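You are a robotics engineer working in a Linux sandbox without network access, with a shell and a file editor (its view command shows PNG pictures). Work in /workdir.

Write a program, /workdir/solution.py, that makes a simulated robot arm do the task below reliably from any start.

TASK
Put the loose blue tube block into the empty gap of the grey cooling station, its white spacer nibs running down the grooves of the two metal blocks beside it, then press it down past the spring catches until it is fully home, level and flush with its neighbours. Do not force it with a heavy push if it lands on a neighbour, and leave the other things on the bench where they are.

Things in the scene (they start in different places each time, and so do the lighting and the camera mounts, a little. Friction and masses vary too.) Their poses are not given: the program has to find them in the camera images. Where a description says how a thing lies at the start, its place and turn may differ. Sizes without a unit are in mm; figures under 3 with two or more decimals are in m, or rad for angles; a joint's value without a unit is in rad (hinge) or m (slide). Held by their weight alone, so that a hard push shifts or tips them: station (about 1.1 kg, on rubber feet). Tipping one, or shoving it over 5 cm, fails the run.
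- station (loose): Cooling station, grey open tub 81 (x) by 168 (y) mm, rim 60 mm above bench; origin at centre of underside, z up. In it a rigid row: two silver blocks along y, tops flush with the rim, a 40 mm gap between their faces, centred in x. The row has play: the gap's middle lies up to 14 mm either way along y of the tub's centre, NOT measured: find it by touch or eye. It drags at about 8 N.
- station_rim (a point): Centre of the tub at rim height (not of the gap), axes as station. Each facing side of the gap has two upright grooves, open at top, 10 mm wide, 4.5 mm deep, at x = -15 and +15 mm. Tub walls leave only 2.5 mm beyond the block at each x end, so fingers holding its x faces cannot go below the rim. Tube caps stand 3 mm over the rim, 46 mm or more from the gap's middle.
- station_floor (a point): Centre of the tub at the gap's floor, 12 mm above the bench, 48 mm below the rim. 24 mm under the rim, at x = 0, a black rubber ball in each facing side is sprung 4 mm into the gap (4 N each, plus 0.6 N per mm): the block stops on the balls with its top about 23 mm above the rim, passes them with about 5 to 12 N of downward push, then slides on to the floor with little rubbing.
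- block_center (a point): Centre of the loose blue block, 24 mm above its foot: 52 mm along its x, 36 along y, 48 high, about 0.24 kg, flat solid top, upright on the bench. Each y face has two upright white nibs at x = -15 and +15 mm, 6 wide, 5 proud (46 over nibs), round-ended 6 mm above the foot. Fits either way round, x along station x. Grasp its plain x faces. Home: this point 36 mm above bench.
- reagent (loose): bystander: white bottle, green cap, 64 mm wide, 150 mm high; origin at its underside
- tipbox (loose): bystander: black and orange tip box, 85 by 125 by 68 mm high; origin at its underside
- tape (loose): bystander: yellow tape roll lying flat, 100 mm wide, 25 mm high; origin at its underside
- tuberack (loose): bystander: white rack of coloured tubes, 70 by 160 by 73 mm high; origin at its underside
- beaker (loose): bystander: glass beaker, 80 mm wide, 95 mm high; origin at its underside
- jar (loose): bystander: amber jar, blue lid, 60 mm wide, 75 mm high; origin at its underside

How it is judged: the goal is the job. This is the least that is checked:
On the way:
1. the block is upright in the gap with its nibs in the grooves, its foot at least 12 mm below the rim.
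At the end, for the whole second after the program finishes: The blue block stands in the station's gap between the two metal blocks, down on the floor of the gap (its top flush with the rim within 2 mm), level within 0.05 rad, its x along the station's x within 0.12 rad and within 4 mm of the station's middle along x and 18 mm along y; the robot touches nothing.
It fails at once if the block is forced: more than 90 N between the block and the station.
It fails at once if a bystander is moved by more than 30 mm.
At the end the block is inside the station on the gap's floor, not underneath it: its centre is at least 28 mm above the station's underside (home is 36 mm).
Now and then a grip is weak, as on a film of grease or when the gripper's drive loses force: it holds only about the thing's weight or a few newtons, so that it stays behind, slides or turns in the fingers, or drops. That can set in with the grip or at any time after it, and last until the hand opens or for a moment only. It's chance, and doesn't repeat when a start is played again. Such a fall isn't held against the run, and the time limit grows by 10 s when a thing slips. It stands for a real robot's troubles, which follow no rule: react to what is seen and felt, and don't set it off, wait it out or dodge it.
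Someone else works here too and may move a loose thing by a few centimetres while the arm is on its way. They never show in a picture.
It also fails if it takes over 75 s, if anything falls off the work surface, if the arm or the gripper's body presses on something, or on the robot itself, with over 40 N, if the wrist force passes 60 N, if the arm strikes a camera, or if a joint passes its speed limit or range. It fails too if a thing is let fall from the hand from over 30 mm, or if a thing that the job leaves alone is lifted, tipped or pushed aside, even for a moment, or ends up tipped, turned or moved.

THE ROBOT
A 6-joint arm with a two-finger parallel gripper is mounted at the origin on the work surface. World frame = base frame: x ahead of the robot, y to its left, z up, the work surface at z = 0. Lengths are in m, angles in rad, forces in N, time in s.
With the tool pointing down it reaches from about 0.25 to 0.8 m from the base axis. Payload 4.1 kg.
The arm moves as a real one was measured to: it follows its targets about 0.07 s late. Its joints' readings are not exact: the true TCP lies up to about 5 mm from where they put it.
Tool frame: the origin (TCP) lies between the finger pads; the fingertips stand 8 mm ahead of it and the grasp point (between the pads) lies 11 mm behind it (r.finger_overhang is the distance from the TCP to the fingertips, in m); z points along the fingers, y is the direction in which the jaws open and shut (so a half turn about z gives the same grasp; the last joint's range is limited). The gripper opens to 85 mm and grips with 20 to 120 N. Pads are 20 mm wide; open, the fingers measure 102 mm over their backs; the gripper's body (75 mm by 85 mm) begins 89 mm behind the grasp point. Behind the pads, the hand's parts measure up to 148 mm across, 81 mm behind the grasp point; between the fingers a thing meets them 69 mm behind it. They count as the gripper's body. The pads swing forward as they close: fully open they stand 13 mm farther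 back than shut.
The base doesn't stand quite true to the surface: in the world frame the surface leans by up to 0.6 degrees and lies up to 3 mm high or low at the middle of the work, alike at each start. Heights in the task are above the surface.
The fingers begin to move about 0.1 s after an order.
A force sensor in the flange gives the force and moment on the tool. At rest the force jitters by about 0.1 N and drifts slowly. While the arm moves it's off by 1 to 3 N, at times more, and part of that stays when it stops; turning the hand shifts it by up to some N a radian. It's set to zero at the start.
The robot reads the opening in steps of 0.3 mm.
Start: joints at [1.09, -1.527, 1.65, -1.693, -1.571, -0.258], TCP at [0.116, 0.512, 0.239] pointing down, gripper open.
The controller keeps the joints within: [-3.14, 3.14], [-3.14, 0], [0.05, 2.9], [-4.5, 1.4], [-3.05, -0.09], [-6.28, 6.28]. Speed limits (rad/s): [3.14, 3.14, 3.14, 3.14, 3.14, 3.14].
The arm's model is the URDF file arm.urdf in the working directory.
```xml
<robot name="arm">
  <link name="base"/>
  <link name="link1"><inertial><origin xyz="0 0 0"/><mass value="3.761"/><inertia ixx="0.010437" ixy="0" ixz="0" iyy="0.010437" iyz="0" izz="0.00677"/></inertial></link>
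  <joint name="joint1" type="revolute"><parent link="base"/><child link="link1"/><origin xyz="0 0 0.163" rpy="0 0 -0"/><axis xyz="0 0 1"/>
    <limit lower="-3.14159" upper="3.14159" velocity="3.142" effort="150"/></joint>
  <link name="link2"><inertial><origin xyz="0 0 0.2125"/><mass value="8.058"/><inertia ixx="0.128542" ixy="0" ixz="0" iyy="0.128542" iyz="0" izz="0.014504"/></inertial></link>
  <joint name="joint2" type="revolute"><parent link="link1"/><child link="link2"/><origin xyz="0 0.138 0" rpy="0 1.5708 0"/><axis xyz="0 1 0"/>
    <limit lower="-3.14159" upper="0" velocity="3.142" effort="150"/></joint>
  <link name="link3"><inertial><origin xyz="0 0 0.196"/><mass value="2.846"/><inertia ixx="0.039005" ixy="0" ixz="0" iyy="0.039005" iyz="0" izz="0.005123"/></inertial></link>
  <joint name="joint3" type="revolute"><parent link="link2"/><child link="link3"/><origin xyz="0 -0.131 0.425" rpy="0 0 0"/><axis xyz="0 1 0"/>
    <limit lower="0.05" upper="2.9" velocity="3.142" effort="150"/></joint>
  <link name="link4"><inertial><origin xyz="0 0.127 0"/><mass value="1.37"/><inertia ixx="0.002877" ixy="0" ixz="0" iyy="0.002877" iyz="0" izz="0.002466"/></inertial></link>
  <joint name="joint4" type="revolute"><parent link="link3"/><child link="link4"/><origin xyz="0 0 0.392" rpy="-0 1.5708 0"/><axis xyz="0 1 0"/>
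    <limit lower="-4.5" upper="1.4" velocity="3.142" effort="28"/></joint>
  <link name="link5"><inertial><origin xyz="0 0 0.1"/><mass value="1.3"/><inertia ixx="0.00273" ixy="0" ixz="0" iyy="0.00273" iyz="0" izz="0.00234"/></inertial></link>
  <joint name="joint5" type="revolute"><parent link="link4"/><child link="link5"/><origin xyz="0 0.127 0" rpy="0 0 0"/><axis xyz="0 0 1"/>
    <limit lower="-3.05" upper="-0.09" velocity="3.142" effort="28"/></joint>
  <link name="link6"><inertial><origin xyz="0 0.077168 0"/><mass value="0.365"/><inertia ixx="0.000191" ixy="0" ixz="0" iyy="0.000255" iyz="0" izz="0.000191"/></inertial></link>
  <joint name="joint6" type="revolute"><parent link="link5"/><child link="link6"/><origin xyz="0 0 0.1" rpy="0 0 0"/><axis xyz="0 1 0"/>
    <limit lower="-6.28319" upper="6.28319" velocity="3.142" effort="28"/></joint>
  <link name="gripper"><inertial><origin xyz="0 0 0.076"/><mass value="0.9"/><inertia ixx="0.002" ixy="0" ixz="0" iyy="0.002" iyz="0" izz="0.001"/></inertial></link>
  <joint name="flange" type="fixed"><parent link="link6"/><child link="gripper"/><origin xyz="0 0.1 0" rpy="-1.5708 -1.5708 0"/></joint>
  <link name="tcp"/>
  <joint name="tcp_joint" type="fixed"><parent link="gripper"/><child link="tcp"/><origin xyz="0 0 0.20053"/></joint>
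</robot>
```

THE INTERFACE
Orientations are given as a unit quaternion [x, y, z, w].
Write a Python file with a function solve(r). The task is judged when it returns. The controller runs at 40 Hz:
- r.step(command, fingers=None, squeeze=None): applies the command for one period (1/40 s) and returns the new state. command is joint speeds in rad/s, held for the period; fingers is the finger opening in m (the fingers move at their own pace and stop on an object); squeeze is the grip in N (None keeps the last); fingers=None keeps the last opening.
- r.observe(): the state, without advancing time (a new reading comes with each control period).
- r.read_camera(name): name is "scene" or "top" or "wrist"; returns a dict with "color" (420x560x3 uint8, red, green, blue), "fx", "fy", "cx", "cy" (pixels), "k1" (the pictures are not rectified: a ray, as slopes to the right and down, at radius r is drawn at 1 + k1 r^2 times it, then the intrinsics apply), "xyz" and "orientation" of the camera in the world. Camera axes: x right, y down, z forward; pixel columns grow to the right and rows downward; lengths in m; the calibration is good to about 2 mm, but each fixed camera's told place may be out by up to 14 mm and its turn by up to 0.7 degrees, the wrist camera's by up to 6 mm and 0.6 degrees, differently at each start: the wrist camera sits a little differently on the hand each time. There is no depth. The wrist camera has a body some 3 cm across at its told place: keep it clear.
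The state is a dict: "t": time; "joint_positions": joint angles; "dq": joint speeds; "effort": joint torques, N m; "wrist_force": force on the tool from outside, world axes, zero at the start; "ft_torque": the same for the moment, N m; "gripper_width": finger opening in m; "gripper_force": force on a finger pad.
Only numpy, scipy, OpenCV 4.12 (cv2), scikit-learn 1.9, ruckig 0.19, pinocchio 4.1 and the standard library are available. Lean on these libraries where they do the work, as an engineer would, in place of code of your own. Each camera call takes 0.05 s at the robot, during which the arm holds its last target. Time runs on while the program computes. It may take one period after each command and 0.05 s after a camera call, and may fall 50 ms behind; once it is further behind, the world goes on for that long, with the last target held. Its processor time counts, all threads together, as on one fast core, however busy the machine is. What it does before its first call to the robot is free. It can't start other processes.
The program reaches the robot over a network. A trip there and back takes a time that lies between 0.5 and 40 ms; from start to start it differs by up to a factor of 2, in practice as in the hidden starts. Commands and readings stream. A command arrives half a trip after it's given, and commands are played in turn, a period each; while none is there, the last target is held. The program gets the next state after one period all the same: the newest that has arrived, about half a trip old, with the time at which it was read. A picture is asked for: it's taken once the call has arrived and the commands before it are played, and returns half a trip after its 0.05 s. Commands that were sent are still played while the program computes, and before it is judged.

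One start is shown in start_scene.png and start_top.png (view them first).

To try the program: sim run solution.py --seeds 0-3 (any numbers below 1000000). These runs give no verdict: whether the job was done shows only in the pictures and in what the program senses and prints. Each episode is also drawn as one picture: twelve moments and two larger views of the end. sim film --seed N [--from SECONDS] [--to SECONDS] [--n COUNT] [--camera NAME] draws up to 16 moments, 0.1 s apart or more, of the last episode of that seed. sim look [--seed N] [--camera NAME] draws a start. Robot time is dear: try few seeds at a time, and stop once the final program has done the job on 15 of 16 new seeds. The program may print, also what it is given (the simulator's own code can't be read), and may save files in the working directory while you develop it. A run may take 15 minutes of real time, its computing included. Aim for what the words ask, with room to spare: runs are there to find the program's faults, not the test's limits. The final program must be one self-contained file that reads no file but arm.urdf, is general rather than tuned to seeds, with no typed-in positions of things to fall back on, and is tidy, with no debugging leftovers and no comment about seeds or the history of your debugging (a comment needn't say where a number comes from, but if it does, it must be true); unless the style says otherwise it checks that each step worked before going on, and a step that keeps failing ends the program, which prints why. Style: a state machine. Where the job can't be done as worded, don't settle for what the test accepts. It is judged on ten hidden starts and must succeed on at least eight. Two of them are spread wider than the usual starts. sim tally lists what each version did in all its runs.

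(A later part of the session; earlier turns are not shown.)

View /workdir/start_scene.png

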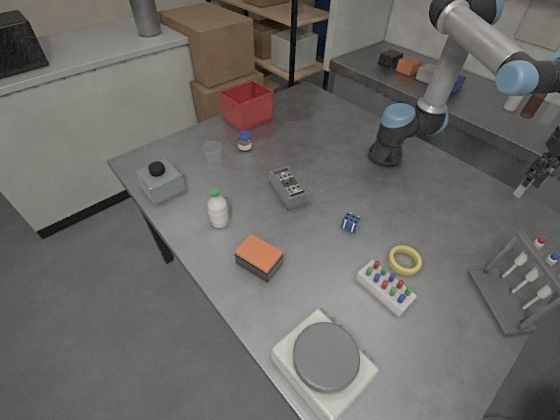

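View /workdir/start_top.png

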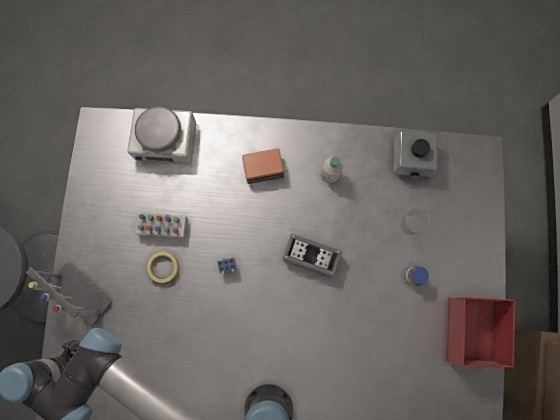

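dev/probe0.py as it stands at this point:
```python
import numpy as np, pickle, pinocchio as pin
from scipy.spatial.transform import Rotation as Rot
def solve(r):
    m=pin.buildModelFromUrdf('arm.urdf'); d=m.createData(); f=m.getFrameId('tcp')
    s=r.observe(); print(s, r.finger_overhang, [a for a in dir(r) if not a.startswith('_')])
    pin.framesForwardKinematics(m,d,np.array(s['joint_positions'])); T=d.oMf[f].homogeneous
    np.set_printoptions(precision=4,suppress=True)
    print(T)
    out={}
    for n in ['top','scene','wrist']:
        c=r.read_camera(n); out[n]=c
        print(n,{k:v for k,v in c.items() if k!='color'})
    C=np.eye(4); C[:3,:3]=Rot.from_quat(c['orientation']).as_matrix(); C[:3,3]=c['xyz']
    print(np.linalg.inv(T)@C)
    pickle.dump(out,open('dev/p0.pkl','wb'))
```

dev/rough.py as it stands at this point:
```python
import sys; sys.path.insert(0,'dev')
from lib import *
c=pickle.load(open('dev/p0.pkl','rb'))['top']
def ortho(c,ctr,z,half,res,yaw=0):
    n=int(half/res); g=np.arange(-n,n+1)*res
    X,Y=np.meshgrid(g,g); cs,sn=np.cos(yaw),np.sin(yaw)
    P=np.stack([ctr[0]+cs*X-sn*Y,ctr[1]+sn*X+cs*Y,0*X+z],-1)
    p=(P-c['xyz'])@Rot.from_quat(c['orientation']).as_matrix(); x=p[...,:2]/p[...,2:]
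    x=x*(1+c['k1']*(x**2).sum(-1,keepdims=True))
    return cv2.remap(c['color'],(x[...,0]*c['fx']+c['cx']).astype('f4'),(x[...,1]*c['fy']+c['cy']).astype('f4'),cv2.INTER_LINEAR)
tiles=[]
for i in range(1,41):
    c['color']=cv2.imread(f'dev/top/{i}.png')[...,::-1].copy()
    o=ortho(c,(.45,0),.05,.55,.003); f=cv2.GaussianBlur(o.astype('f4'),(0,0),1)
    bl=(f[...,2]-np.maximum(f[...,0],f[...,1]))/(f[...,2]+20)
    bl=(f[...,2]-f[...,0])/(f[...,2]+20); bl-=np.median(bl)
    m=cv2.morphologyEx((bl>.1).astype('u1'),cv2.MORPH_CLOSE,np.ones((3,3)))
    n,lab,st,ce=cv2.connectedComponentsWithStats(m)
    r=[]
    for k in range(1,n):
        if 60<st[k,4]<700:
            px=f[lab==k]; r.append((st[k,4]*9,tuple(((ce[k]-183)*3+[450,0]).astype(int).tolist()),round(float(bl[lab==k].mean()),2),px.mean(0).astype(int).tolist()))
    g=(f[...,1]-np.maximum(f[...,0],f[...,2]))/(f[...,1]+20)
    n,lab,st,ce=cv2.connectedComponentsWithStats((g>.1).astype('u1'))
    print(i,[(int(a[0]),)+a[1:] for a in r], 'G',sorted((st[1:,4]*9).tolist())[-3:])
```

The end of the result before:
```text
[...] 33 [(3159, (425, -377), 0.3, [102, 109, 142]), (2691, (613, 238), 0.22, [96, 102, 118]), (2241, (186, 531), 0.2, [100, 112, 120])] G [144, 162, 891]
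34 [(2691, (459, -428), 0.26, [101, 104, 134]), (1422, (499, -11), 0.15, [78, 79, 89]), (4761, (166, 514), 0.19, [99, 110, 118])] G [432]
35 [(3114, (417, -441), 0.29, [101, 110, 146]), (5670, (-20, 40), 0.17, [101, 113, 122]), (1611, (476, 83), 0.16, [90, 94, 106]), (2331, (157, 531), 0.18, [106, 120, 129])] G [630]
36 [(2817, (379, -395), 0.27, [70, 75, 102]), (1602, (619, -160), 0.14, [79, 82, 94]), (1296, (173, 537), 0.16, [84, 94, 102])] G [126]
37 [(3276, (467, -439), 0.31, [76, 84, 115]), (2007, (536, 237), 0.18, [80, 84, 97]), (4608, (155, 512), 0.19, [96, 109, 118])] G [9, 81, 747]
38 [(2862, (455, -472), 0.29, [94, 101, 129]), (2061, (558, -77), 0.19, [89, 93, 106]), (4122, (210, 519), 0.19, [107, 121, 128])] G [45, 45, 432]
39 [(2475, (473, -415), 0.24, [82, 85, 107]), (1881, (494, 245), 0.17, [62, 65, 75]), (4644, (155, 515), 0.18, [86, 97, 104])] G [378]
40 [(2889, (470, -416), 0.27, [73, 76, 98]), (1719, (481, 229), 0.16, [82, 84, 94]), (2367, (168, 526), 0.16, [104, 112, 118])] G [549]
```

```bash
cd /workdir; cat > solution.py <<'E'
"""Put the blue tube block into the gap of the cooling station and press it home.

The top camera gives rough places. The wrist camera then measures the dark wells on top of the
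block and of the two silver blocks, after calibrating its own mount on the latter. Every move that
can end in contact is guarded by the wrist force. The job is a state machine: see Job.

Poses are 4x4 matrices; lengths are in m. The pose of the block is the centre of its top, the
pose of the gap is its middle at rim height.
"""
from dataclasses import dataclass
from itertools import combinations

import cv2
import numpy as np
import pinocchio as pin
import ruckig
from scipy.optimize import least_squares
from scipy.spatial.transform import Rotation

DT = 1 / 40

# The things
RIM_HEIGHT = 0.060
BLOCK_LENGTH = 0.052
BLOCK_HEIGHT = 0.048
BOTTLE_HEIGHT = 0.150
WELL_RADIUS = 0.0052

# The hand
OPENING = 0.068             # around the block, and no wider: things may stand close by
SQUEEZE = 70.0
PAD_SETBACK = 0.004         # how far the pads stand back from shut when they hold the block
GRIP_DEPTH = 0.017          # fingertips below the block's top

# Heights of the TCP and of the block's foot
TRAVEL_HEIGHT = 0.185       # the fingers clear the tallest bystander
CARRY_CLEARANCE = 0.018     # foot over the rim while carrying
HOVER_CLEARANCE = 0.005     # foot over the rim for the last look

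# Forces
TOUCH_FORCE = 8.0
CATCH_FORCE = 20.0
HOME_FORCE = 26.0


class Failure(Exception):
    """The job cannot go on."""


# ---------------------------------------------------------------- geometry

def pose(position=(0, 0, 0), rotvec=(0, 0, 0)):
    matrix = np.eye(4)
    matrix[:3, :3] = pin.exp3(np.array(rotvec, float))
    matrix[:3, 3] = position
    return matrix


def level(position, yaw=0.0):
    return pose(position, (0, 0, yaw))


def pointing_down(position, yaw):
    return level(position, yaw) @ pose(rotvec=(np.pi, 0, 0))


def raised(frame, height):
    return pose((0, 0, height)) @ frame


def at_height(frame, z):
    return raised(frame, z - frame[2, 3])


def inv(frame):
    return np.linalg.inv(frame)


def transform(frame, points):
    return np.asarray(points) @ frame[:3, :3].T + frame[:3, 3]


def yaw_of(frame):
    return np.arctan2(frame[1, 0], frame[0, 0])


def tilt_of(frame):
    return np.arccos(min(1.0, abs(frame[2, 2])))


def wrap(angle, period=2 * np.pi):
    return (angle + period / 2) % period - period / 2


def facing(frame, yaw):
    """Of a frame and its half turn about z, the one whose x axis is nearer to yaw."""
    turned = abs(wrap(yaw_of(frame) - yaw)) > np.pi / 2
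    return frame @ level((0, 0, 0), np.pi) if turned else frame


# ---------------------------------------------------------------- arm

class Arm:
    """Straight-line and force-guarded moves of the TCP, and the fingers."""

    MAX_JOINT_SPEED = 2.6

    def __init__(self, robot):
        self.robot = robot
        self.model = pin.buildModelFromUrdf("arm.urdf")
        self.data = self.model.createData()
        self.tcp = self.model.getFrameId("tcp")
        self.state = robot.observe()
        self.q = np.array(self.state["joint_positions"])

    def forward(self, q):
        pin.framesForwardKinematics(self.model, self.data, np.asarray(q))
        return self.data.oMf[self.tcp].homogeneous.copy()

    def inverse(self, goal):
        q = self.q.copy()
        for _ in range(20):
            now = self.forward(q)
            error = np.r_[goal[:3, 3] - now[:3, 3], pin.log3(goal[:3, :3] @ now[:3, :3].T)]
            if np.linalg.norm(error) < 1e-7:
                if np.all((self.model.lowerPositionLimit < q) & (q < self.model.upperPositionLimit)):
                    return q
                break
            jacobian = pin.computeFrameJacobian(self.model, self.data, q, self.tcp, pin.LOCAL_WORLD_ALIGNED)
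            q += np.linalg.solve(jacobian, error)
        raise Failure(f"the arm cannot reach {goal[:3, 3].round(3)}")

    @property
    def target(self):
        return self.forward(self.q)

    @property
    def measured(self):
        return self.forward(self.state["joint_positions"])

    @property
    def width(self):
        return self.state["gripper_width"]

    def step(self, goal=None, **hand):
        speed = np.zeros(6) if goal is None else (self.inverse(goal) - self.q) / DT
        speed /= max(1.0, np.abs(speed).max() / self.MAX_JOINT_SPEED)
        self.state = self.robot.step(speed, **hand)
        self.q = self.q + speed * DT

    def settle(self, seconds=0.25):
        """Hold still; returns the force at rest."""
        forces = []
        for _ in range(round(seconds / DT)):
            self.step()
            forces.append(self.state["wrist_force"])
        return np.mean(forces[-4:], axis=0)

    def set_fingers(self, opening, squeeze=None):
        """Order an opening and wait until the fingers stand still."""
        self.step(fingers=opening, squeeze=squeeze)
        widths = []
        while len(widths) < 12 or (np.ptp(widths[-6:]) > 0.0004 and len(widths) < 100):
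            self.step()
            widths.append(self.width)

    def move(self, goal, speed=0.45, turn_speed=1.8, while_=lambda: True):
        """Go straight to goal. If while_() turns false, brake and return False."""
        start = self.target
        shift = goal[:3, 3] - start[:3, 3]
        turn = wrap(yaw_of(goal) - yaw_of(start))
        if abs(self.q[5] - turn) > 5.0:     # the other way round, to spare the last joint
            turn -= 2 * np.pi * np.sign(turn)
        lean = pin.log3((level((0, 0, 0), turn) @ start)[:3, :3].T @ goal[:3, :3])
        rate = 1 / max(np.linalg.norm(shift) / speed, abs(turn) / turn_speed, np.linalg.norm(lean), 0.02)

        planner, now, ahead = ruckig.Ruckig(1, DT), ruckig.InputParameter(1), ruckig.OutputParameter(1)
        now.current_position, now.target_position = [0.0], [1.0]
        now.max_velocity, now.max_acceleration, now.max_jerk = [rate], [3 * rate], [18 * rate]
        going, result = True, ruckig.Result.Working
        while result == ruckig.Result.Working:
            result = planner.update(now, ahead)
            ahead.pass_to_input(now)
            share = ahead.new_position[0]
            frame = level((0, 0, 0), share * turn) @ start @ pose(rotvec=share * lean)
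            frame[:3, 3] = start[:3, 3] + share * shift
            self.step(frame)
            if going and not while_():
                going, now.control_interface = False, ruckig.ControlInterface.Velocity
        return going

    def lower(self, z, speed, limit, zero, yielding=False):
        """Sink to height z, slowing as the push nears limit. Returns False if it is held up.

        zero is the force read when touching nothing. If yielding, give way to sideways forces.
        """
        goal, rate, held = self.target, 0.0, 0
        start = goal[:2, 3].copy()
        while goal[2, 3] > z and held < 4:
            force = self.state["wrist_force"] - zero
            held = held + 1 if force[2] > 0.85 * limit else 0
            wanted = speed * np.clip(1.15 - 1.15 * force[2] / limit, -0.5, 1)
            rate = min(wanted, rate + 0.3 * DT)
            goal[2, 3] -= rate * DT
            if yielding:
                sideways = force[:2] - np.clip(force[:2], -2.5, 2.5)
                moved = goal[:2, 3] + np.clip(0.0004 * sideways, -0.004, 0.004) * DT - start
                goal[:2, 3] = start + np.clip(moved, -0.004, 0.004)
            self.step(goal)
        return held < 4


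# ---------------------------------------------------------------- vision

class View:
    """A picture with the pose of its camera and, for the wrist camera, of the tool."""

    def __init__(self, shot):
        self.shot = shot
        self.camera = pose(shot["xyz"], Rotation.from_quat(shot["orientation"]).as_rotvec())
        self.tool = None

    def rectify(self, plane, half, pixel):
        """The picture laid on the xy plane of a frame: columns along x, rows along y."""
        count = round(half / pixel)
        x, y = np.meshgrid(*2 * [np.arange(-count, count + 1, dtype=np.float32) * pixel])
        seen = (inv(self.camera) @ plane).astype(np.float32)
        right, down, depth = (row[0] * x + row[1] * y + row[3] for row in seen[:3])
        right, down = right / np.maximum(depth, 1e-3), down / np.maximum(depth, 1e-3)
        shot = self.shot
        bend = 1 + shot["k1"] * np.minimum(right ** 2 + down ** 2, 1.5)
        columns, rows = shot["cx"] + shot["fx"] * right * bend, shot["cy"] + shot["fy"] * down * bend
        image = cv2.remap(shot["color"], columns.astype(np.float32), rows.astype(np.float32), cv2.INTER_LINEAR)
        return image.astype(np.float32)


def on_plane(plane, image, pixel, column, row):
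    """The world point under a pixel of a rectified image."""
    middle = image.shape[0] // 2
    return transform(plane, [(column - middle) * pixel, (row - middle) * pixel, 0])


def blueness(colour):
    return (colour[..., 2] - colour[..., 0]) / (colour[..., 2] + 20)


def peaks(score, spacing, floor):
    """Rows and columns of the local maxima over floor, best first."""
    rows, columns = np.nonzero((score == cv2.dilate(score, np.ones((spacing, spacing)))) & (score > floor))
    order = np.argsort(-score[rows, columns])
    return zip(rows[order], columns[order])


def bench_picture(view, z, pixel):
    """The bench in front of the robot, rectified at height z."""
    plane = level((0.5, 0, z))
    return plane, view.rectify(plane, 0.55, pixel)


def within_reach(point):
    return 0.25 < np.hypot(*point[:2]) < 0.8 and point[0] > 0.1


def block_candidates(view):
    """Places of blue patches of about the block's size, likeliest first."""
    pixel = 0.003
    plane, image = bench_picture(view, BLOCK_HEIGHT, pixel)
    image = cv2.GaussianBlur(image, (0, 0), 1)
    blue = blueness(image)
    blue -= np.median(blue[image.sum(axis=2) > 0])
    mask = cv2.morphologyEx((blue > 0.08).astype(np.uint8), cv2.MORPH_CLOSE, np.ones((3, 3)))
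    count, labels, stats, centres = cv2.connectedComponentsWithStats(mask)
    found = []
    for label in range(1, count):
        area = stats[label, cv2.CC_STAT_AREA] * pixel ** 2
        point = on_plane(plane, image, pixel, *centres[label])
        if 0.0005 < area < 0.006 and within_reach(point):
            red, green, blue_level = image[labels == label].mean(axis=0)
            cyan = green - red > blue_level - green       # the arm's joint caps
            plain = np.median(blue[labels == label]) > 0.22   # the jar's lid has no dark wells
            found.append((abs(np.log(area / 0.0022)) + 2 * cyan + 0.5 * plain, point))
    return [point for _, point in sorted(found, key=lambda item: item[0])]


def gap_candidates(view):
    """Rough poses of the gap, likeliest first: dark, between two bright blocks, in a grey rim."""
    pixel = 0.003
    plane, image = bench_picture(view, RIM_HEIGHT, pixel)
    grey = np.log(image.mean(axis=2) + 20)
    x, y = np.abs(np.meshgrid(np.arange(-13, 14) * pixel, np.arange(-20, 21) * pixel))
    template = np.where(x > 0.028, 0.5, np.where(y < 0.021, 0.0, 1.0)).astype(np.float32)
    for well in GAP.wells:
        template[np.hypot(x - abs(well[0]), y - abs(well[1])) < WELL_RADIUS] = 0.2
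    template = cv2.GaussianBlur(template, (0, 0), 0.8)
    middle = grey.shape[0] // 2
    found = []
    for yaw in np.arange(-12, 12) * np.pi / 24:
        turn = cv2.getRotationMatrix2D((middle, middle), np.degrees(yaw), 1)
        turned = cv2.warpAffine(grey, turn, grey.shape, borderMode=cv2.BORDER_REPLICATE)
        score = cv2.matchTemplate(turned, template, cv2.TM_CCOEFF_NORMED)
        for row, column in list(peaks(score, 21, 0.45))[:5]:
            point = on_plane(plane @ level((0, 0, 0), yaw), grey, pixel, column + 13, row + 20)
            if within_reach(point):
                found.append((score[row, column], level(point, yaw)))
    best = []
    for _, frame in sorted(found, key=lambda item: -item[0]):
        if all(np.linalg.norm(frame[:2, 3] - other[:2, 3]) > 0.06 for other in best):
            best.append(frame)
    return best


def find_bottle(view):
    """Place of the tall bottle, by its green cap, or None."""
    pixel = 0.003
    plane, image = bench_picture(view, BOTTLE_HEIGHT, pixel)
    green = (image[..., 1] - np.maximum(image[..., 0], image[..., 2])) / (image[..., 1] + 20)
    score = cv2.GaussianBlur(green, (0, 0), 3) - cv2.GaussianBlur(green, (0, 0), 12)
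    for row, column in peaks(score, 15, 0.02):
        return on_plane(plane, image, pixel, column, row)
    return None


@dataclass
class Pattern:
    """Two rows of three dark wells, on blue or on silver."""
    pitch: float
    row: float
    blue: bool

    @property
    def wells(self):
        return np.array([(x, y, 0) for y in (-self.row, self.row) for x in (-self.pitch, 0, self.pitch)])


BLOCK = Pattern(0.017, 0.009, blue=True)
GAP = Pattern(0.018, 0.036, blue=False)


@dataclass
class Sighting:
    """Wells of a pattern, the slopes of their rays in the wrist camera, and a first guess of its pose."""
    tool: np.ndarray
    wells: np.ndarray
    slopes: np.ndarray
    guess: np.ndarray

    def residual(self, mount, frame):
        seen = transform(inv(self.tool @ mount) @ frame, self.wells)
        return (seen[:, :2] / seen[:, 2:] - self.slopes).ravel()


def find_wells(view, plane, half, blue):
    """Centres, as x + iy in the plane, of dark discs on a blue or a silver ground."""
    pixel, size = 0.0005, 14
    image = view.rectify(plane, half, pixel)
    radius = np.hypot(*np.meshgrid(*2 * [np.arange(-size, size + 1) * pixel]))
    template = np.clip((radius - WELL_RADIUS) / 0.0015 + 0.5, 0, 1).astype(np.float32)
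    score = cv2.matchTemplate(image[..., 2].copy(), template, cv2.TM_CCOEFF_NORMED)
    score = np.pad(score, size)
    middle, centres = image.shape[0] // 2, []
    for row, column in list(peaks(score, 13, 0.68))[:40]:
        patch = image[row - size:row + size + 1, column - size:column + size + 1]
        disc, ground = patch[template < 0.01].mean(axis=0), patch[template > 0.99].mean(axis=0)
        on_blue = blueness(ground) - blueness(disc) > 0.06
        if on_blue != blue or np.ptp(disc) > 0.25 * (disc.max() + 20) or ground[2] < 1.15 * disc[2]:
            continue
        lines = score[row, column - 1:column + 2], score[row - 1:row + 2, column]
        dx, dy = (0.5 * (a - c) / min(a - 2 * b + c, -1e-6) for a, b, c in lines)
        centres.append(complex(column + dx - middle, row + dy - middle) * pixel)
    return np.array(centres)


def sight(view, pattern, guess, reach, need=5):
    """Look for at least `need` wells of a pattern whose centre is within reach of a guess."""
    centres = find_wells(view, guess, reach + pattern.row + pattern.pitch + 0.012, pattern.blue)
    model = pattern.wells[:, 0] + 1j * pattern.wells[:, 1]
    best, best_rank = None, (need, -np.inf)
    for first, second in combinations(centres, 2):
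        turn = (second - first) / (2 * pattern.pitch)
        turn *= np.copysign(1, turn.real)
        if abs(abs(turn) - 1) > 0.12:
            continue
        for side in (-1j, 1j):
            origin = (first + second) / 2 + side * pattern.row * turn
            distance = np.abs((origin + turn * model)[:, None] - centres)
            matched = distance.min(axis=1) < 0.0025
            rank = (matched.sum(), -distance.min(axis=1)[matched].mean())
            if abs(origin) < reach and rank > best_rank:
                best, best_rank = (origin, turn, matched, centres[distance.argmin(axis=1)][matched]), rank
    if best is None:
        return None
    origin, turn, matched, points = best
    seen = transform(inv(view.camera) @ guess, np.c_[points.real, points.imag, np.zeros(len(points))])
    return Sighting(view.tool, pattern.wells[matched], seen[:, :2] / seen[:, 2:],
                    guess @ level((origin.real, origin.imag, 0), np.angle(turn)))


class Eye:
    """The wrist camera: takes views, fits poses to sightings and calibrates its own mount."""

    NOISE = 0.0004      # of a ray's slope

    def __init__(self, arm):
        self.arm = arm
        self.told = inv(arm.measured) @ View(arm.robot.read_camera("wrist")).camera
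        self.mount = self.told

    def look(self):
        self.arm.settle()
        view = View(self.arm.robot.read_camera("wrist"))
        view.tool = view.camera @ inv(self.told)
        view.camera = view.tool @ self.mount
        return view

    def measure(self, view, pattern, guess, reach, need=5, rise=0.03, lean=0.002):
        """Pose of a pattern, or None. rise and lean say how far its height and tilt may be off the guess."""
        sighting = sight(view, pattern, guess, reach, need)
        if sighting is None:
            return None
        spread = np.array([1, 1, rise, lean, lean, 1])

        def residual(change):
            frame = sighting.guess @ pose(change[:3], change[3:])
            return np.r_[sighting.residual(self.mount, frame) / self.NOISE, change / spread]

        change = least_squares(residual, np.zeros(6), method="lm").x
        return sighting.guess @ pose(change[:3], change[3:])

    def calibrate(self, sightings):
        """Fit the mount and the gap's pose to sightings of the gap. Returns the pose, or None if they disagree."""
        spread = np.r_[3 * [0.004], 3 * [0.006], 1, 1, 0.004, 0.006, 0.006, 1]

        def unpack(change):
            return self.told @ pose(change[:3], change[3:6]), sightings[-1].guess @ pose(change[6:9], change[9:])

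        def residual(change):
            mount, gap = unpack(change)
            return np.concatenate([s.residual(mount, gap) / self.NOISE for s in sightings] + [change / spread])

        fit = least_squares(residual, np.zeros(12), method="lm")
        mount, gap = unpack(fit.x)
        note(self.arm, f"calib {fit.x[:3] * 1e3} {np.degrees(fit.x[3:6])} rms {np.sqrt(np.mean(fit.fun ** 2)):.2f}")
        if np.sqrt(np.mean(fit.fun ** 2)) > 5 or np.linalg.norm(fit.x[:3]) > 0.012:
            return None
        self.mount = mount
        return level(gap[:3, 3], yaw_of(gap))


# ---------------------------------------------------------------- the job

def note(arm, text):
    print(f"{arm.state['t']:5.1f} s  {text}")


class Job:
    """The state machine. A state is a method that does one step, checks it and returns the next state."""

    TRIES = 4

    def __init__(self, robot):
        self.robot = robot
        self.arm = Arm(robot)
        self.eye = Eye(self.arm)
        self.setbacks = {}
        self.gap_guesses, self.block_guesses = [], []
        self.bottle = None
        self.gap = None         # pose of the gap
        self.block = None       # pose of the block where it last stood
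        self.grip = None        # pose of the block in the tool frame
        self.origin = None      # pose of the block where it last stood on the bench

    def run(self):
        state = self.locate
        while state is not None:
            note(self.arm, state.__name__)
            state = state()

    def retry(self, state, why):
        """Go to a recovery state, unless the same trouble keeps coming back."""
        note(self.arm, why)
        self.setbacks[why] = self.setbacks.get(why, 0) + 1
        if self.setbacks[why] >= self.TRIES:
            raise Failure(f"{why}, {self.TRIES} times")
        return state

    # Helpers

    def tool_yaw(self, frame):
        """The nearer of the two yaws at which the jaws open along a frame's x."""
        now = yaw_of(self.arm.target)
        return now + wrap(yaw_of(frame) + np.pi / 2 - now, np.pi)

    def travel(self, goal):
        """Take the empty hand to a goal, over the tops of the bystanders."""
        here = self.arm.target
        if np.linalg.norm(goal[:2, 3] - here[:2, 3]) > 0.01 or np.abs(goal - here)[:3, :3].max() > 0.1:
            if here[2, 3] < TRAVEL_HEIGHT - 0.001:
                self.arm.move(at_height(here, TRAVEL_HEIGHT))
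            self.arm.move(at_height(goal, max(goal[2, 3], TRAVEL_HEIGHT)))
        self.arm.move(goal)

    def vantage(self, point, yaw, z=TRAVEL_HEIGHT):
        """A tool pose from which the wrist camera sees a point clear of the fingers."""
        return pointing_down((point[0], point[1], z), yaw) @ pose((-0.04, 0, 0))

    def ideal_grip(self):
        top = self.robot.finger_overhang - PAD_SETBACK - GRIP_DEPTH
        return pointing_down((0, 0, top), np.pi / 2)

    def holding(self):
        return abs(self.arm.width - BLOCK_LENGTH) < 0.004

    def check_grip(self, view):
        """Measure the block in the hand. Returns whether it hangs straight and deep enough."""
        seen = self.eye.measure(view, BLOCK, view.tool @ self.grip, 0.02, need=4, lean=0.2)
        if seen is None or not self.holding():
            return False
        grip = inv(view.tool) @ seen
        note(self.arm, f"grip {grip[:3, 3] * 1e3} {np.degrees(pin.log3((inv(self.ideal_grip()) @ grip)[:3, :3]))} w {self.arm.width:.4f} f {self.arm.state['gripper_force']:.0f}")
        if tilt_of(grip) > 0.06:
            self.grip = grip
            return False
        self.grip = pointing_down(grip[:3, 3], yaw_of(grip))
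        return grip[2, 3] < self.ideal_grip()[2, 3] + 0.009

    def over_gap(self, clearance):
        """The tool pose that holds the block's foot a clearance over the gap."""
        return raised(self.gap, BLOCK_HEIGHT + clearance) @ inv(self.grip)

    def in_gap(self, block):
        offset = inv(self.gap) @ block
        return (np.abs(offset[:2, 3]).max() < 0.008 and offset[2, 3] < BLOCK_HEIGHT - 0.012
                and abs(wrap(yaw_of(offset), np.pi)) < 0.15)

    def haul(self, goal):
        """Carry the block to a tool pose, round the bottle. Returns False if it leaves the fingers."""
        start = self.arm.target
        line = (goal - start)[:2, 3]
        if self.bottle is not None and np.linalg.norm(line) > 0.01:
            share = (self.bottle[:2] - start[:2, 3]) @ line / (line @ line)
            away = start[:2, 3] + share * line - self.bottle[:2]
            if 0 < share < 1 and np.linalg.norm(away) < 0.10:
                via = start.copy()
                via[:2, 3] = self.bottle[:2] + 0.12 * away / np.linalg.norm(away)
                if not self.arm.move(via, 0.2, 1.2, self.holding):
                    return False
        return self.arm.move(goal, 0.2, 1.2, self.holding)

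    # States

    def locate(self):
        """Rough places from the top camera."""
        view = View(self.robot.read_camera("top"))
        self.gap_guesses, self.block_guesses = gap_candidates(view), block_candidates(view)
        self.bottle = find_bottle(view)
        if not self.gap_guesses or not self.block_guesses:
            return self.retry(self.locate, "the top camera does not show both the station and the block")
        self.arm.step(fingers=OPENING)
        return self.survey

    def survey(self):
        """See the gap from opposite sides and two heights: that gives its pose and the camera's mount."""
        if not self.gap_guesses:
            raise Failure("the station is at none of the places where the top camera suggests it")
        guess, sightings = self.gap_guesses[0], []
        yaw = self.tool_yaw(guess)
        for turn, z in ((0, TRAVEL_HEIGHT), (np.pi, TRAVEL_HEIGHT), (np.pi, RIM_HEIGHT + 0.04)):
            self.travel(self.vantage(guess[:3, 3], yaw + turn, z))
            sighting = sight(self.eye.look(), GAP, guess, 0.08)
            if sighting is None:
                self.gap_guesses.append(self.gap_guesses.pop(0))
                return self.retry(self.survey, "the wrist camera does not see the gap")
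            guess = self.gap_guesses[0] = sighting.guess
            yaw += wrap(yaw_of(guess) + np.pi / 2 - yaw, np.pi)
            sightings.append(sighting)
        self.gap = self.eye.calibrate(sightings)
        if self.gap is None:
            return self.retry(self.survey, "the views of the gap disagree")
        note(self.arm, f"gap {self.gap[:3, 3] * 1e3} {yaw_of(self.gap):.3f}")
        return self.find_block

    def find_block(self):
        """Measure the block from above, on the bench or on the station."""
        if not self.block_guesses:
            self.block_guesses = block_candidates(View(self.robot.read_camera("top")))
        if not self.block_guesses:
            return self.retry(self.find_block, "the top camera does not show the block")
        point = self.block_guesses.pop(0)
        self.travel(self.vantage(point, yaw_of(self.arm.target)))
        view = self.eye.look()
        for z in (BLOCK_HEIGHT, BLOCK_HEIGHT + RIM_HEIGHT / 2, BLOCK_HEIGHT + RIM_HEIGHT):
            block = self.eye.measure(view, BLOCK, level((*point[:2], z)), 0.09)
            if block is not None:
                self.block = level(block[:3, 3], yaw_of(block))
                note(self.arm, f"block {self.block[:3, 3] * 1e3} {yaw_of(self.block):.3f}")
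                return self.press if self.in_gap(block) else self.grasp
        return self.retry(self.find_block, "the wrist camera does not see the block")

    def grasp(self):
        """Look again from just above, lower the fingers round the block and close them."""
        self.grip = self.ideal_grip()
        self.block = facing(self.block, self.tool_yaw(self.block) - np.pi / 2)
        self.travel(raised(self.block, GRIP_DEPTH + 0.03) @ inv(self.grip))
        block = self.eye.measure(self.eye.look(), BLOCK, self.block, 0.012)
        if block is None or abs(wrap(yaw_of(block) - yaw_of(self.block))) > 0.1:
            self.block_guesses = [self.block[:3, 3]]
            return self.retry(self.find_block, "the block has moved")
        self.block = level(block[:3, 3], yaw_of(block))
        note(self.arm, f"block {self.block[:3, 3] * 1e3} {yaw_of(self.block):.3f}")
        goal = self.block @ inv(self.grip)
        self.arm.move(raised(goal, GRIP_DEPTH + 0.004), 0.1)
        down = self.arm.lower(goal[2, 3], 0.025, TOUCH_FORCE, self.arm.settle(0.2))
        if not down or self.eye.measure(self.eye.look(), BLOCK, self.block, 0.006, need=4) is None:
            self.block_guesses = [self.block[:3, 3]]
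            return self.retry(self.find_block, "the block is not between the fingers")
        self.arm.set_fingers(0.0, SQUEEZE)
        if not self.holding():
            return self.retry(self.let_go, "the fingers did not close on the block")
        if self.block[2, 3] < BLOCK_HEIGHT + 0.01:
            self.origin = self.block
        return self.lift

    def lift(self):
        """Lift a little, see that the block comes along, then go on up to carrying height."""
        start = self.arm.target
        self.arm.move(raised(start, 0.012), 0.08)
        if not self.check_grip(self.eye.look()):
            self.arm.lower(start[2, 3], 0.02, TOUCH_FORCE, self.arm.settle(0.1))
            return self.retry(self.let_go, "the block did not come up properly")
        z = max(self.over_gap(CARRY_CLEARANCE)[2, 3], self.arm.target[2, 3])
        if not self.arm.move(at_height(start, z), 0.2, while_=self.holding):
            return self.retry(self.let_go, "the block fell")
        return self.carry

    def carry(self):
        self.gap = facing(self.gap, yaw_of(self.arm.target @ self.grip))
        if not self.haul(self.over_gap(CARRY_CLEARANCE)):
            return self.retry(self.let_go, "the block fell")
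        return self.align

    def align(self):
        """Measure the block and the gap in the same picture, until the one hangs just over the other."""
        for _ in range(4):
            view = self.eye.look()
            if not self.check_grip(view):
                return self.retry(self.set_down if self.holding() else self.let_go, "the block slipped")
            gap = self.eye.measure(view, GAP, self.gap, 0.01, need=3, rise=0.001)
            if gap is None:
                return self.retry(self.find_gap, "the station has moved")
            self.gap = level(gap[:3, 3], yaw_of(gap))
            note(self.arm, f"gap {self.gap[:3, 3] * 1e3} {yaw_of(self.gap):.3f}")
            goal = self.over_gap(HOVER_CLEARANCE)
            error = inv(view.tool) @ goal
            self.arm.move(goal, 0.08)
            if np.linalg.norm(error[:3, 3]) < 0.0015 and abs(yaw_of(error)) < 0.015:
                return self.insert
        return self.retry(self.find_gap, "the block does not line up with the gap")

    def find_gap(self):
        """Back off until the block no longer hides the gap, and measure the gap anew."""
        self.arm.move(self.over_gap(CARRY_CLEARANCE), 0.1)
        for back in (0.0, 0.07):
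            if not self.haul(self.over_gap(CARRY_CLEARANCE) @ pose((-back, 0, 0))):
                return self.retry(self.let_go, "the block fell")
            gap = self.eye.measure(self.eye.look(), GAP, self.gap, 0.08, rise=0.001)
            if gap is not None:
                self.gap = level(gap[:3, 3], yaw_of(gap))
                return self.carry
        return self.retry(self.set_down, "the gap is out of sight")

    def insert(self):
        """Feel the block into the grooves, then push it on while the fingers are still over the rim."""
        zero = self.arm.settle()
        entered = self.arm.lower(self.over_gap(-0.015)[2, 3], 0.010, TOUCH_FORCE, zero, yielding=True)
        if not entered:
            self.arm.move(self.over_gap(HOVER_CLEARANCE), 0.05)
            return self.retry(self.align, "the block landed on a neighbour")
        lowest = self.gap[2, 3] + self.robot.finger_overhang - PAD_SETBACK + 0.004
        self.arm.lower(lowest, 0.010, CATCH_FORCE, zero, yielding=True)
        view = self.eye.look()
        block = self.eye.measure(view, BLOCK, view.tool @ self.grip, 0.02, need=4)
        if block is not None:
            note(self.arm, f"in gap {(inv(self.gap) @ block)[:3, 3] * 1e3}")
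        if block is None or not self.in_gap(block):
            return self.retry(self.let_go, "the block did not go into the gap")
        self.block = level(block[:3, 3], yaw_of(block))
        return self.release

    def release(self):
        """Open the fingers and see that the block stays in the gap."""
        self.arm.set_fingers(OPENING)
        self.arm.move(at_height(self.arm.target, self.block[2, 3] + 0.02), 0.15)
        block = self.eye.measure(self.eye.look(), BLOCK, self.block, 0.015, need=4)
        if block is None or not self.in_gap(block):
            return self.retry(self.let_go, "the block did not stay in the gap")
        note(self.arm, f"in gap {(inv(self.gap) @ block)[:3, 3] * 1e3}")
        self.block = level(block[:3, 3], yaw_of(block))
        return self.press

    def press(self):
        """Push on the middle of the block's top with the shut fingers, down to the floor."""
        tips = self.robot.finger_overhang
        above = pointing_down(self.block[:3, 3] + (0, 0, tips + 0.012), self.tool_yaw(self.gap))
        self.travel(above)
        self.arm.set_fingers(0.0, 40.0)
        zero = self.arm.settle(0.1)
        home = self.gap[2, 3] + tips
        self.arm.lower(home + 0.006, 0.015, HOME_FORCE, zero)
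        self.arm.lower(home - 0.008, 0.006, HOME_FORCE, zero)
        note(self.arm, f"pressed to {(self.arm.measured[2, 3] - home) * 1e3:.1f}")
        self.arm.move(raised(self.arm.target, 0.03), 0.15)
        self.arm.step(fingers=OPENING)
        return self.verify

    def verify(self):
        """See that the block's top is flush with its neighbours."""
        self.arm.move(self.vantage(self.gap[:3, 3], yaw_of(self.arm.target), self.gap[2, 3] + 0.045), 0.15)
        self.arm.set_fingers(OPENING)
        view = self.eye.look()
        gap = self.eye.measure(view, GAP, self.gap, 0.02, need=3)
        block = self.eye.measure(view, BLOCK, self.gap, 0.02)
        if gap is None or block is None:
            return self.retry(self.let_go, "the block is not seen in the gap")
        self.gap, self.block = level(gap[:3, 3], yaw_of(gap)), level(block[:3, 3], yaw_of(block))
        note(self.arm, f"final {(inv(self.gap) @ block)[:3, 3] * 1e3}")
        proud = block[2, 3] - gap[2, 3]
        if proud > 0.002 or not self.in_gap(block):
            return self.retry(self.press, "the block is not home")
        note(self.arm, f"done: the block's top is {1000 * proud:+.1f} mm from flush")
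        return None

    def set_down(self):
        """Stand the block on the bench where it came from, to grasp it afresh."""
        goal = self.origin @ inv(self.grip)
        z = max(self.over_gap(CARRY_CLEARANCE)[2, 3], self.arm.target[2, 3])
        if self.haul(at_height(self.arm.target, z)) and self.haul(at_height(goal, z)):
            self.arm.move(raised(goal, 0.02), 0.15, while_=self.holding)
            self.arm.lower(goal[2, 3] - 0.004, 0.02, TOUCH_FORCE, self.arm.settle(0.2))
        return self.let_go

    def let_go(self):
        """Open the hand and start over from wherever the block now is."""
        self.arm.set_fingers(OPENING)
        self.block_guesses = [self.arm.target[:3, 3]]
        return self.find_block


def solve(r):
    try:
        Job(r).run()
    except Failure as failure:
        print(f"stopped: {failure}")
E
cat > dev/rec.py <<'E'

import pickle as _p, time as _t
np.set_printoptions(precision=2,suppress=True)
_solve=solve
class _Rec:
    def __init__(s,r): s.r=r; s.finger_overhang=r.finger_overhang; s.log=[]; s.shots=[]
    def observe(s): return s.r.observe()
    def step(s,c,**k):
        st=s.r.step(c,**k); s.log.append(st); return st
    def read_camera(s,n):
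        c=s.r.read_camera(n); s.shots.append((n,s.log[-1]['t'] if s.log else 0,c)); return c
def solve(r):
    R=_Rec(r)
    try: _solve(R)
    finally:
        name=f'dev/runs/{int(_t.time()*1000)%10**8}.pkl'; print(name)
        _p.dump((R.log,R.shots),open(name,'wb'))
E
mkdir -p dev/runs; cat > dev/run.sh <<'E'
cat solution.py dev/rec.py > dev/recorded.py; sim run dev/recorded.py --seeds $1
E
cat > dev/rough2.py <<'E'
import sys,pickle,time; sys.path.insert(0,'.')
from solution import *
c=pickle.load(open('dev/p0.pkl','rb'))['top']; tiles=[]
for i in range(1,41):
    c['color']=cv2.imread(f'dev/top/{i}.png')[...,::-1].copy(); v=View(c); t=time.process_time()
    g,b,bo=gap_candidates(v),block_candidates(v),find_bottle(v); t=time.process_time()-t
    im=c['color'][...,::-1].copy()
    def px(p):
        s=transform(inv(v.camera),p); x=s[:2]/s[2]; x*=1+c['k1']*x@x; return int(c['cx']+c['fx']*x[0]),int(c['cy']+c['fy']*x[1])
    cv2.line(im,px(transform(g[0],[0,-.08,0])),px(transform(g[0],[0,.08,0])),(0,0,255)); cv2.circle(im,px(b[0]),14,(0,255,255))
    if bo is not None: cv2.circle(im,px(bo),10,(255,0,255))
    tiles.append(im[110:330,90:470]); print(i,len(g),len(b),round(t,2),end=' | ')
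cv2.imwrite('dev/m.png',np.vstack([np.hstack(tiles[i*5:i*5+5]) for i in range(8)]))
E
python3 dev/rough2.py
```

View /workdir/dev/m.png

```text
1 11 3 0.14 | 2 12 3 0.12 | 3 15 3 0.11 | 4 11 3 0.11 | 5 11 3 0.11 | 6 11 3 0.12 | 7 14 3 0.1 | 8 15 3 0.1 | 9 11 3 0.09 | 10 9 3 0.09 | 11 13 4 0.09 | 12 15 4 0.09 | 13 12 3 0.09 | 14 8 3 0.09 | 15 11 3 0.08 | 16 14 4 0.09 | 17 12 3 0.09 | 18 13 3 0.09 | 19 11 3 0.09 | 20 10 3 0.08 | 21 10 2 0.09 | 22 12 3 0.08 | 23 8 3 0.08 | 24 9 3 0.08 | 25 11 3 0.08 | 26 11 3 0.08 | 27 10 3 0.08 | 28 10 3 0.08 | 29 14 3 0.08 | 30 11 4 0.09 | 31 10 5 0.09 | 32 10 3 0.09 | 33 10 4 0.09 | 34 13 3 0.09 | 35 13 3 0.09 | 36 10 3 0.08 | 37 13 3 0.08 | 38 12 3 0.09 | 39 7 3 0.09 | 40 13 3 0.08 |
```

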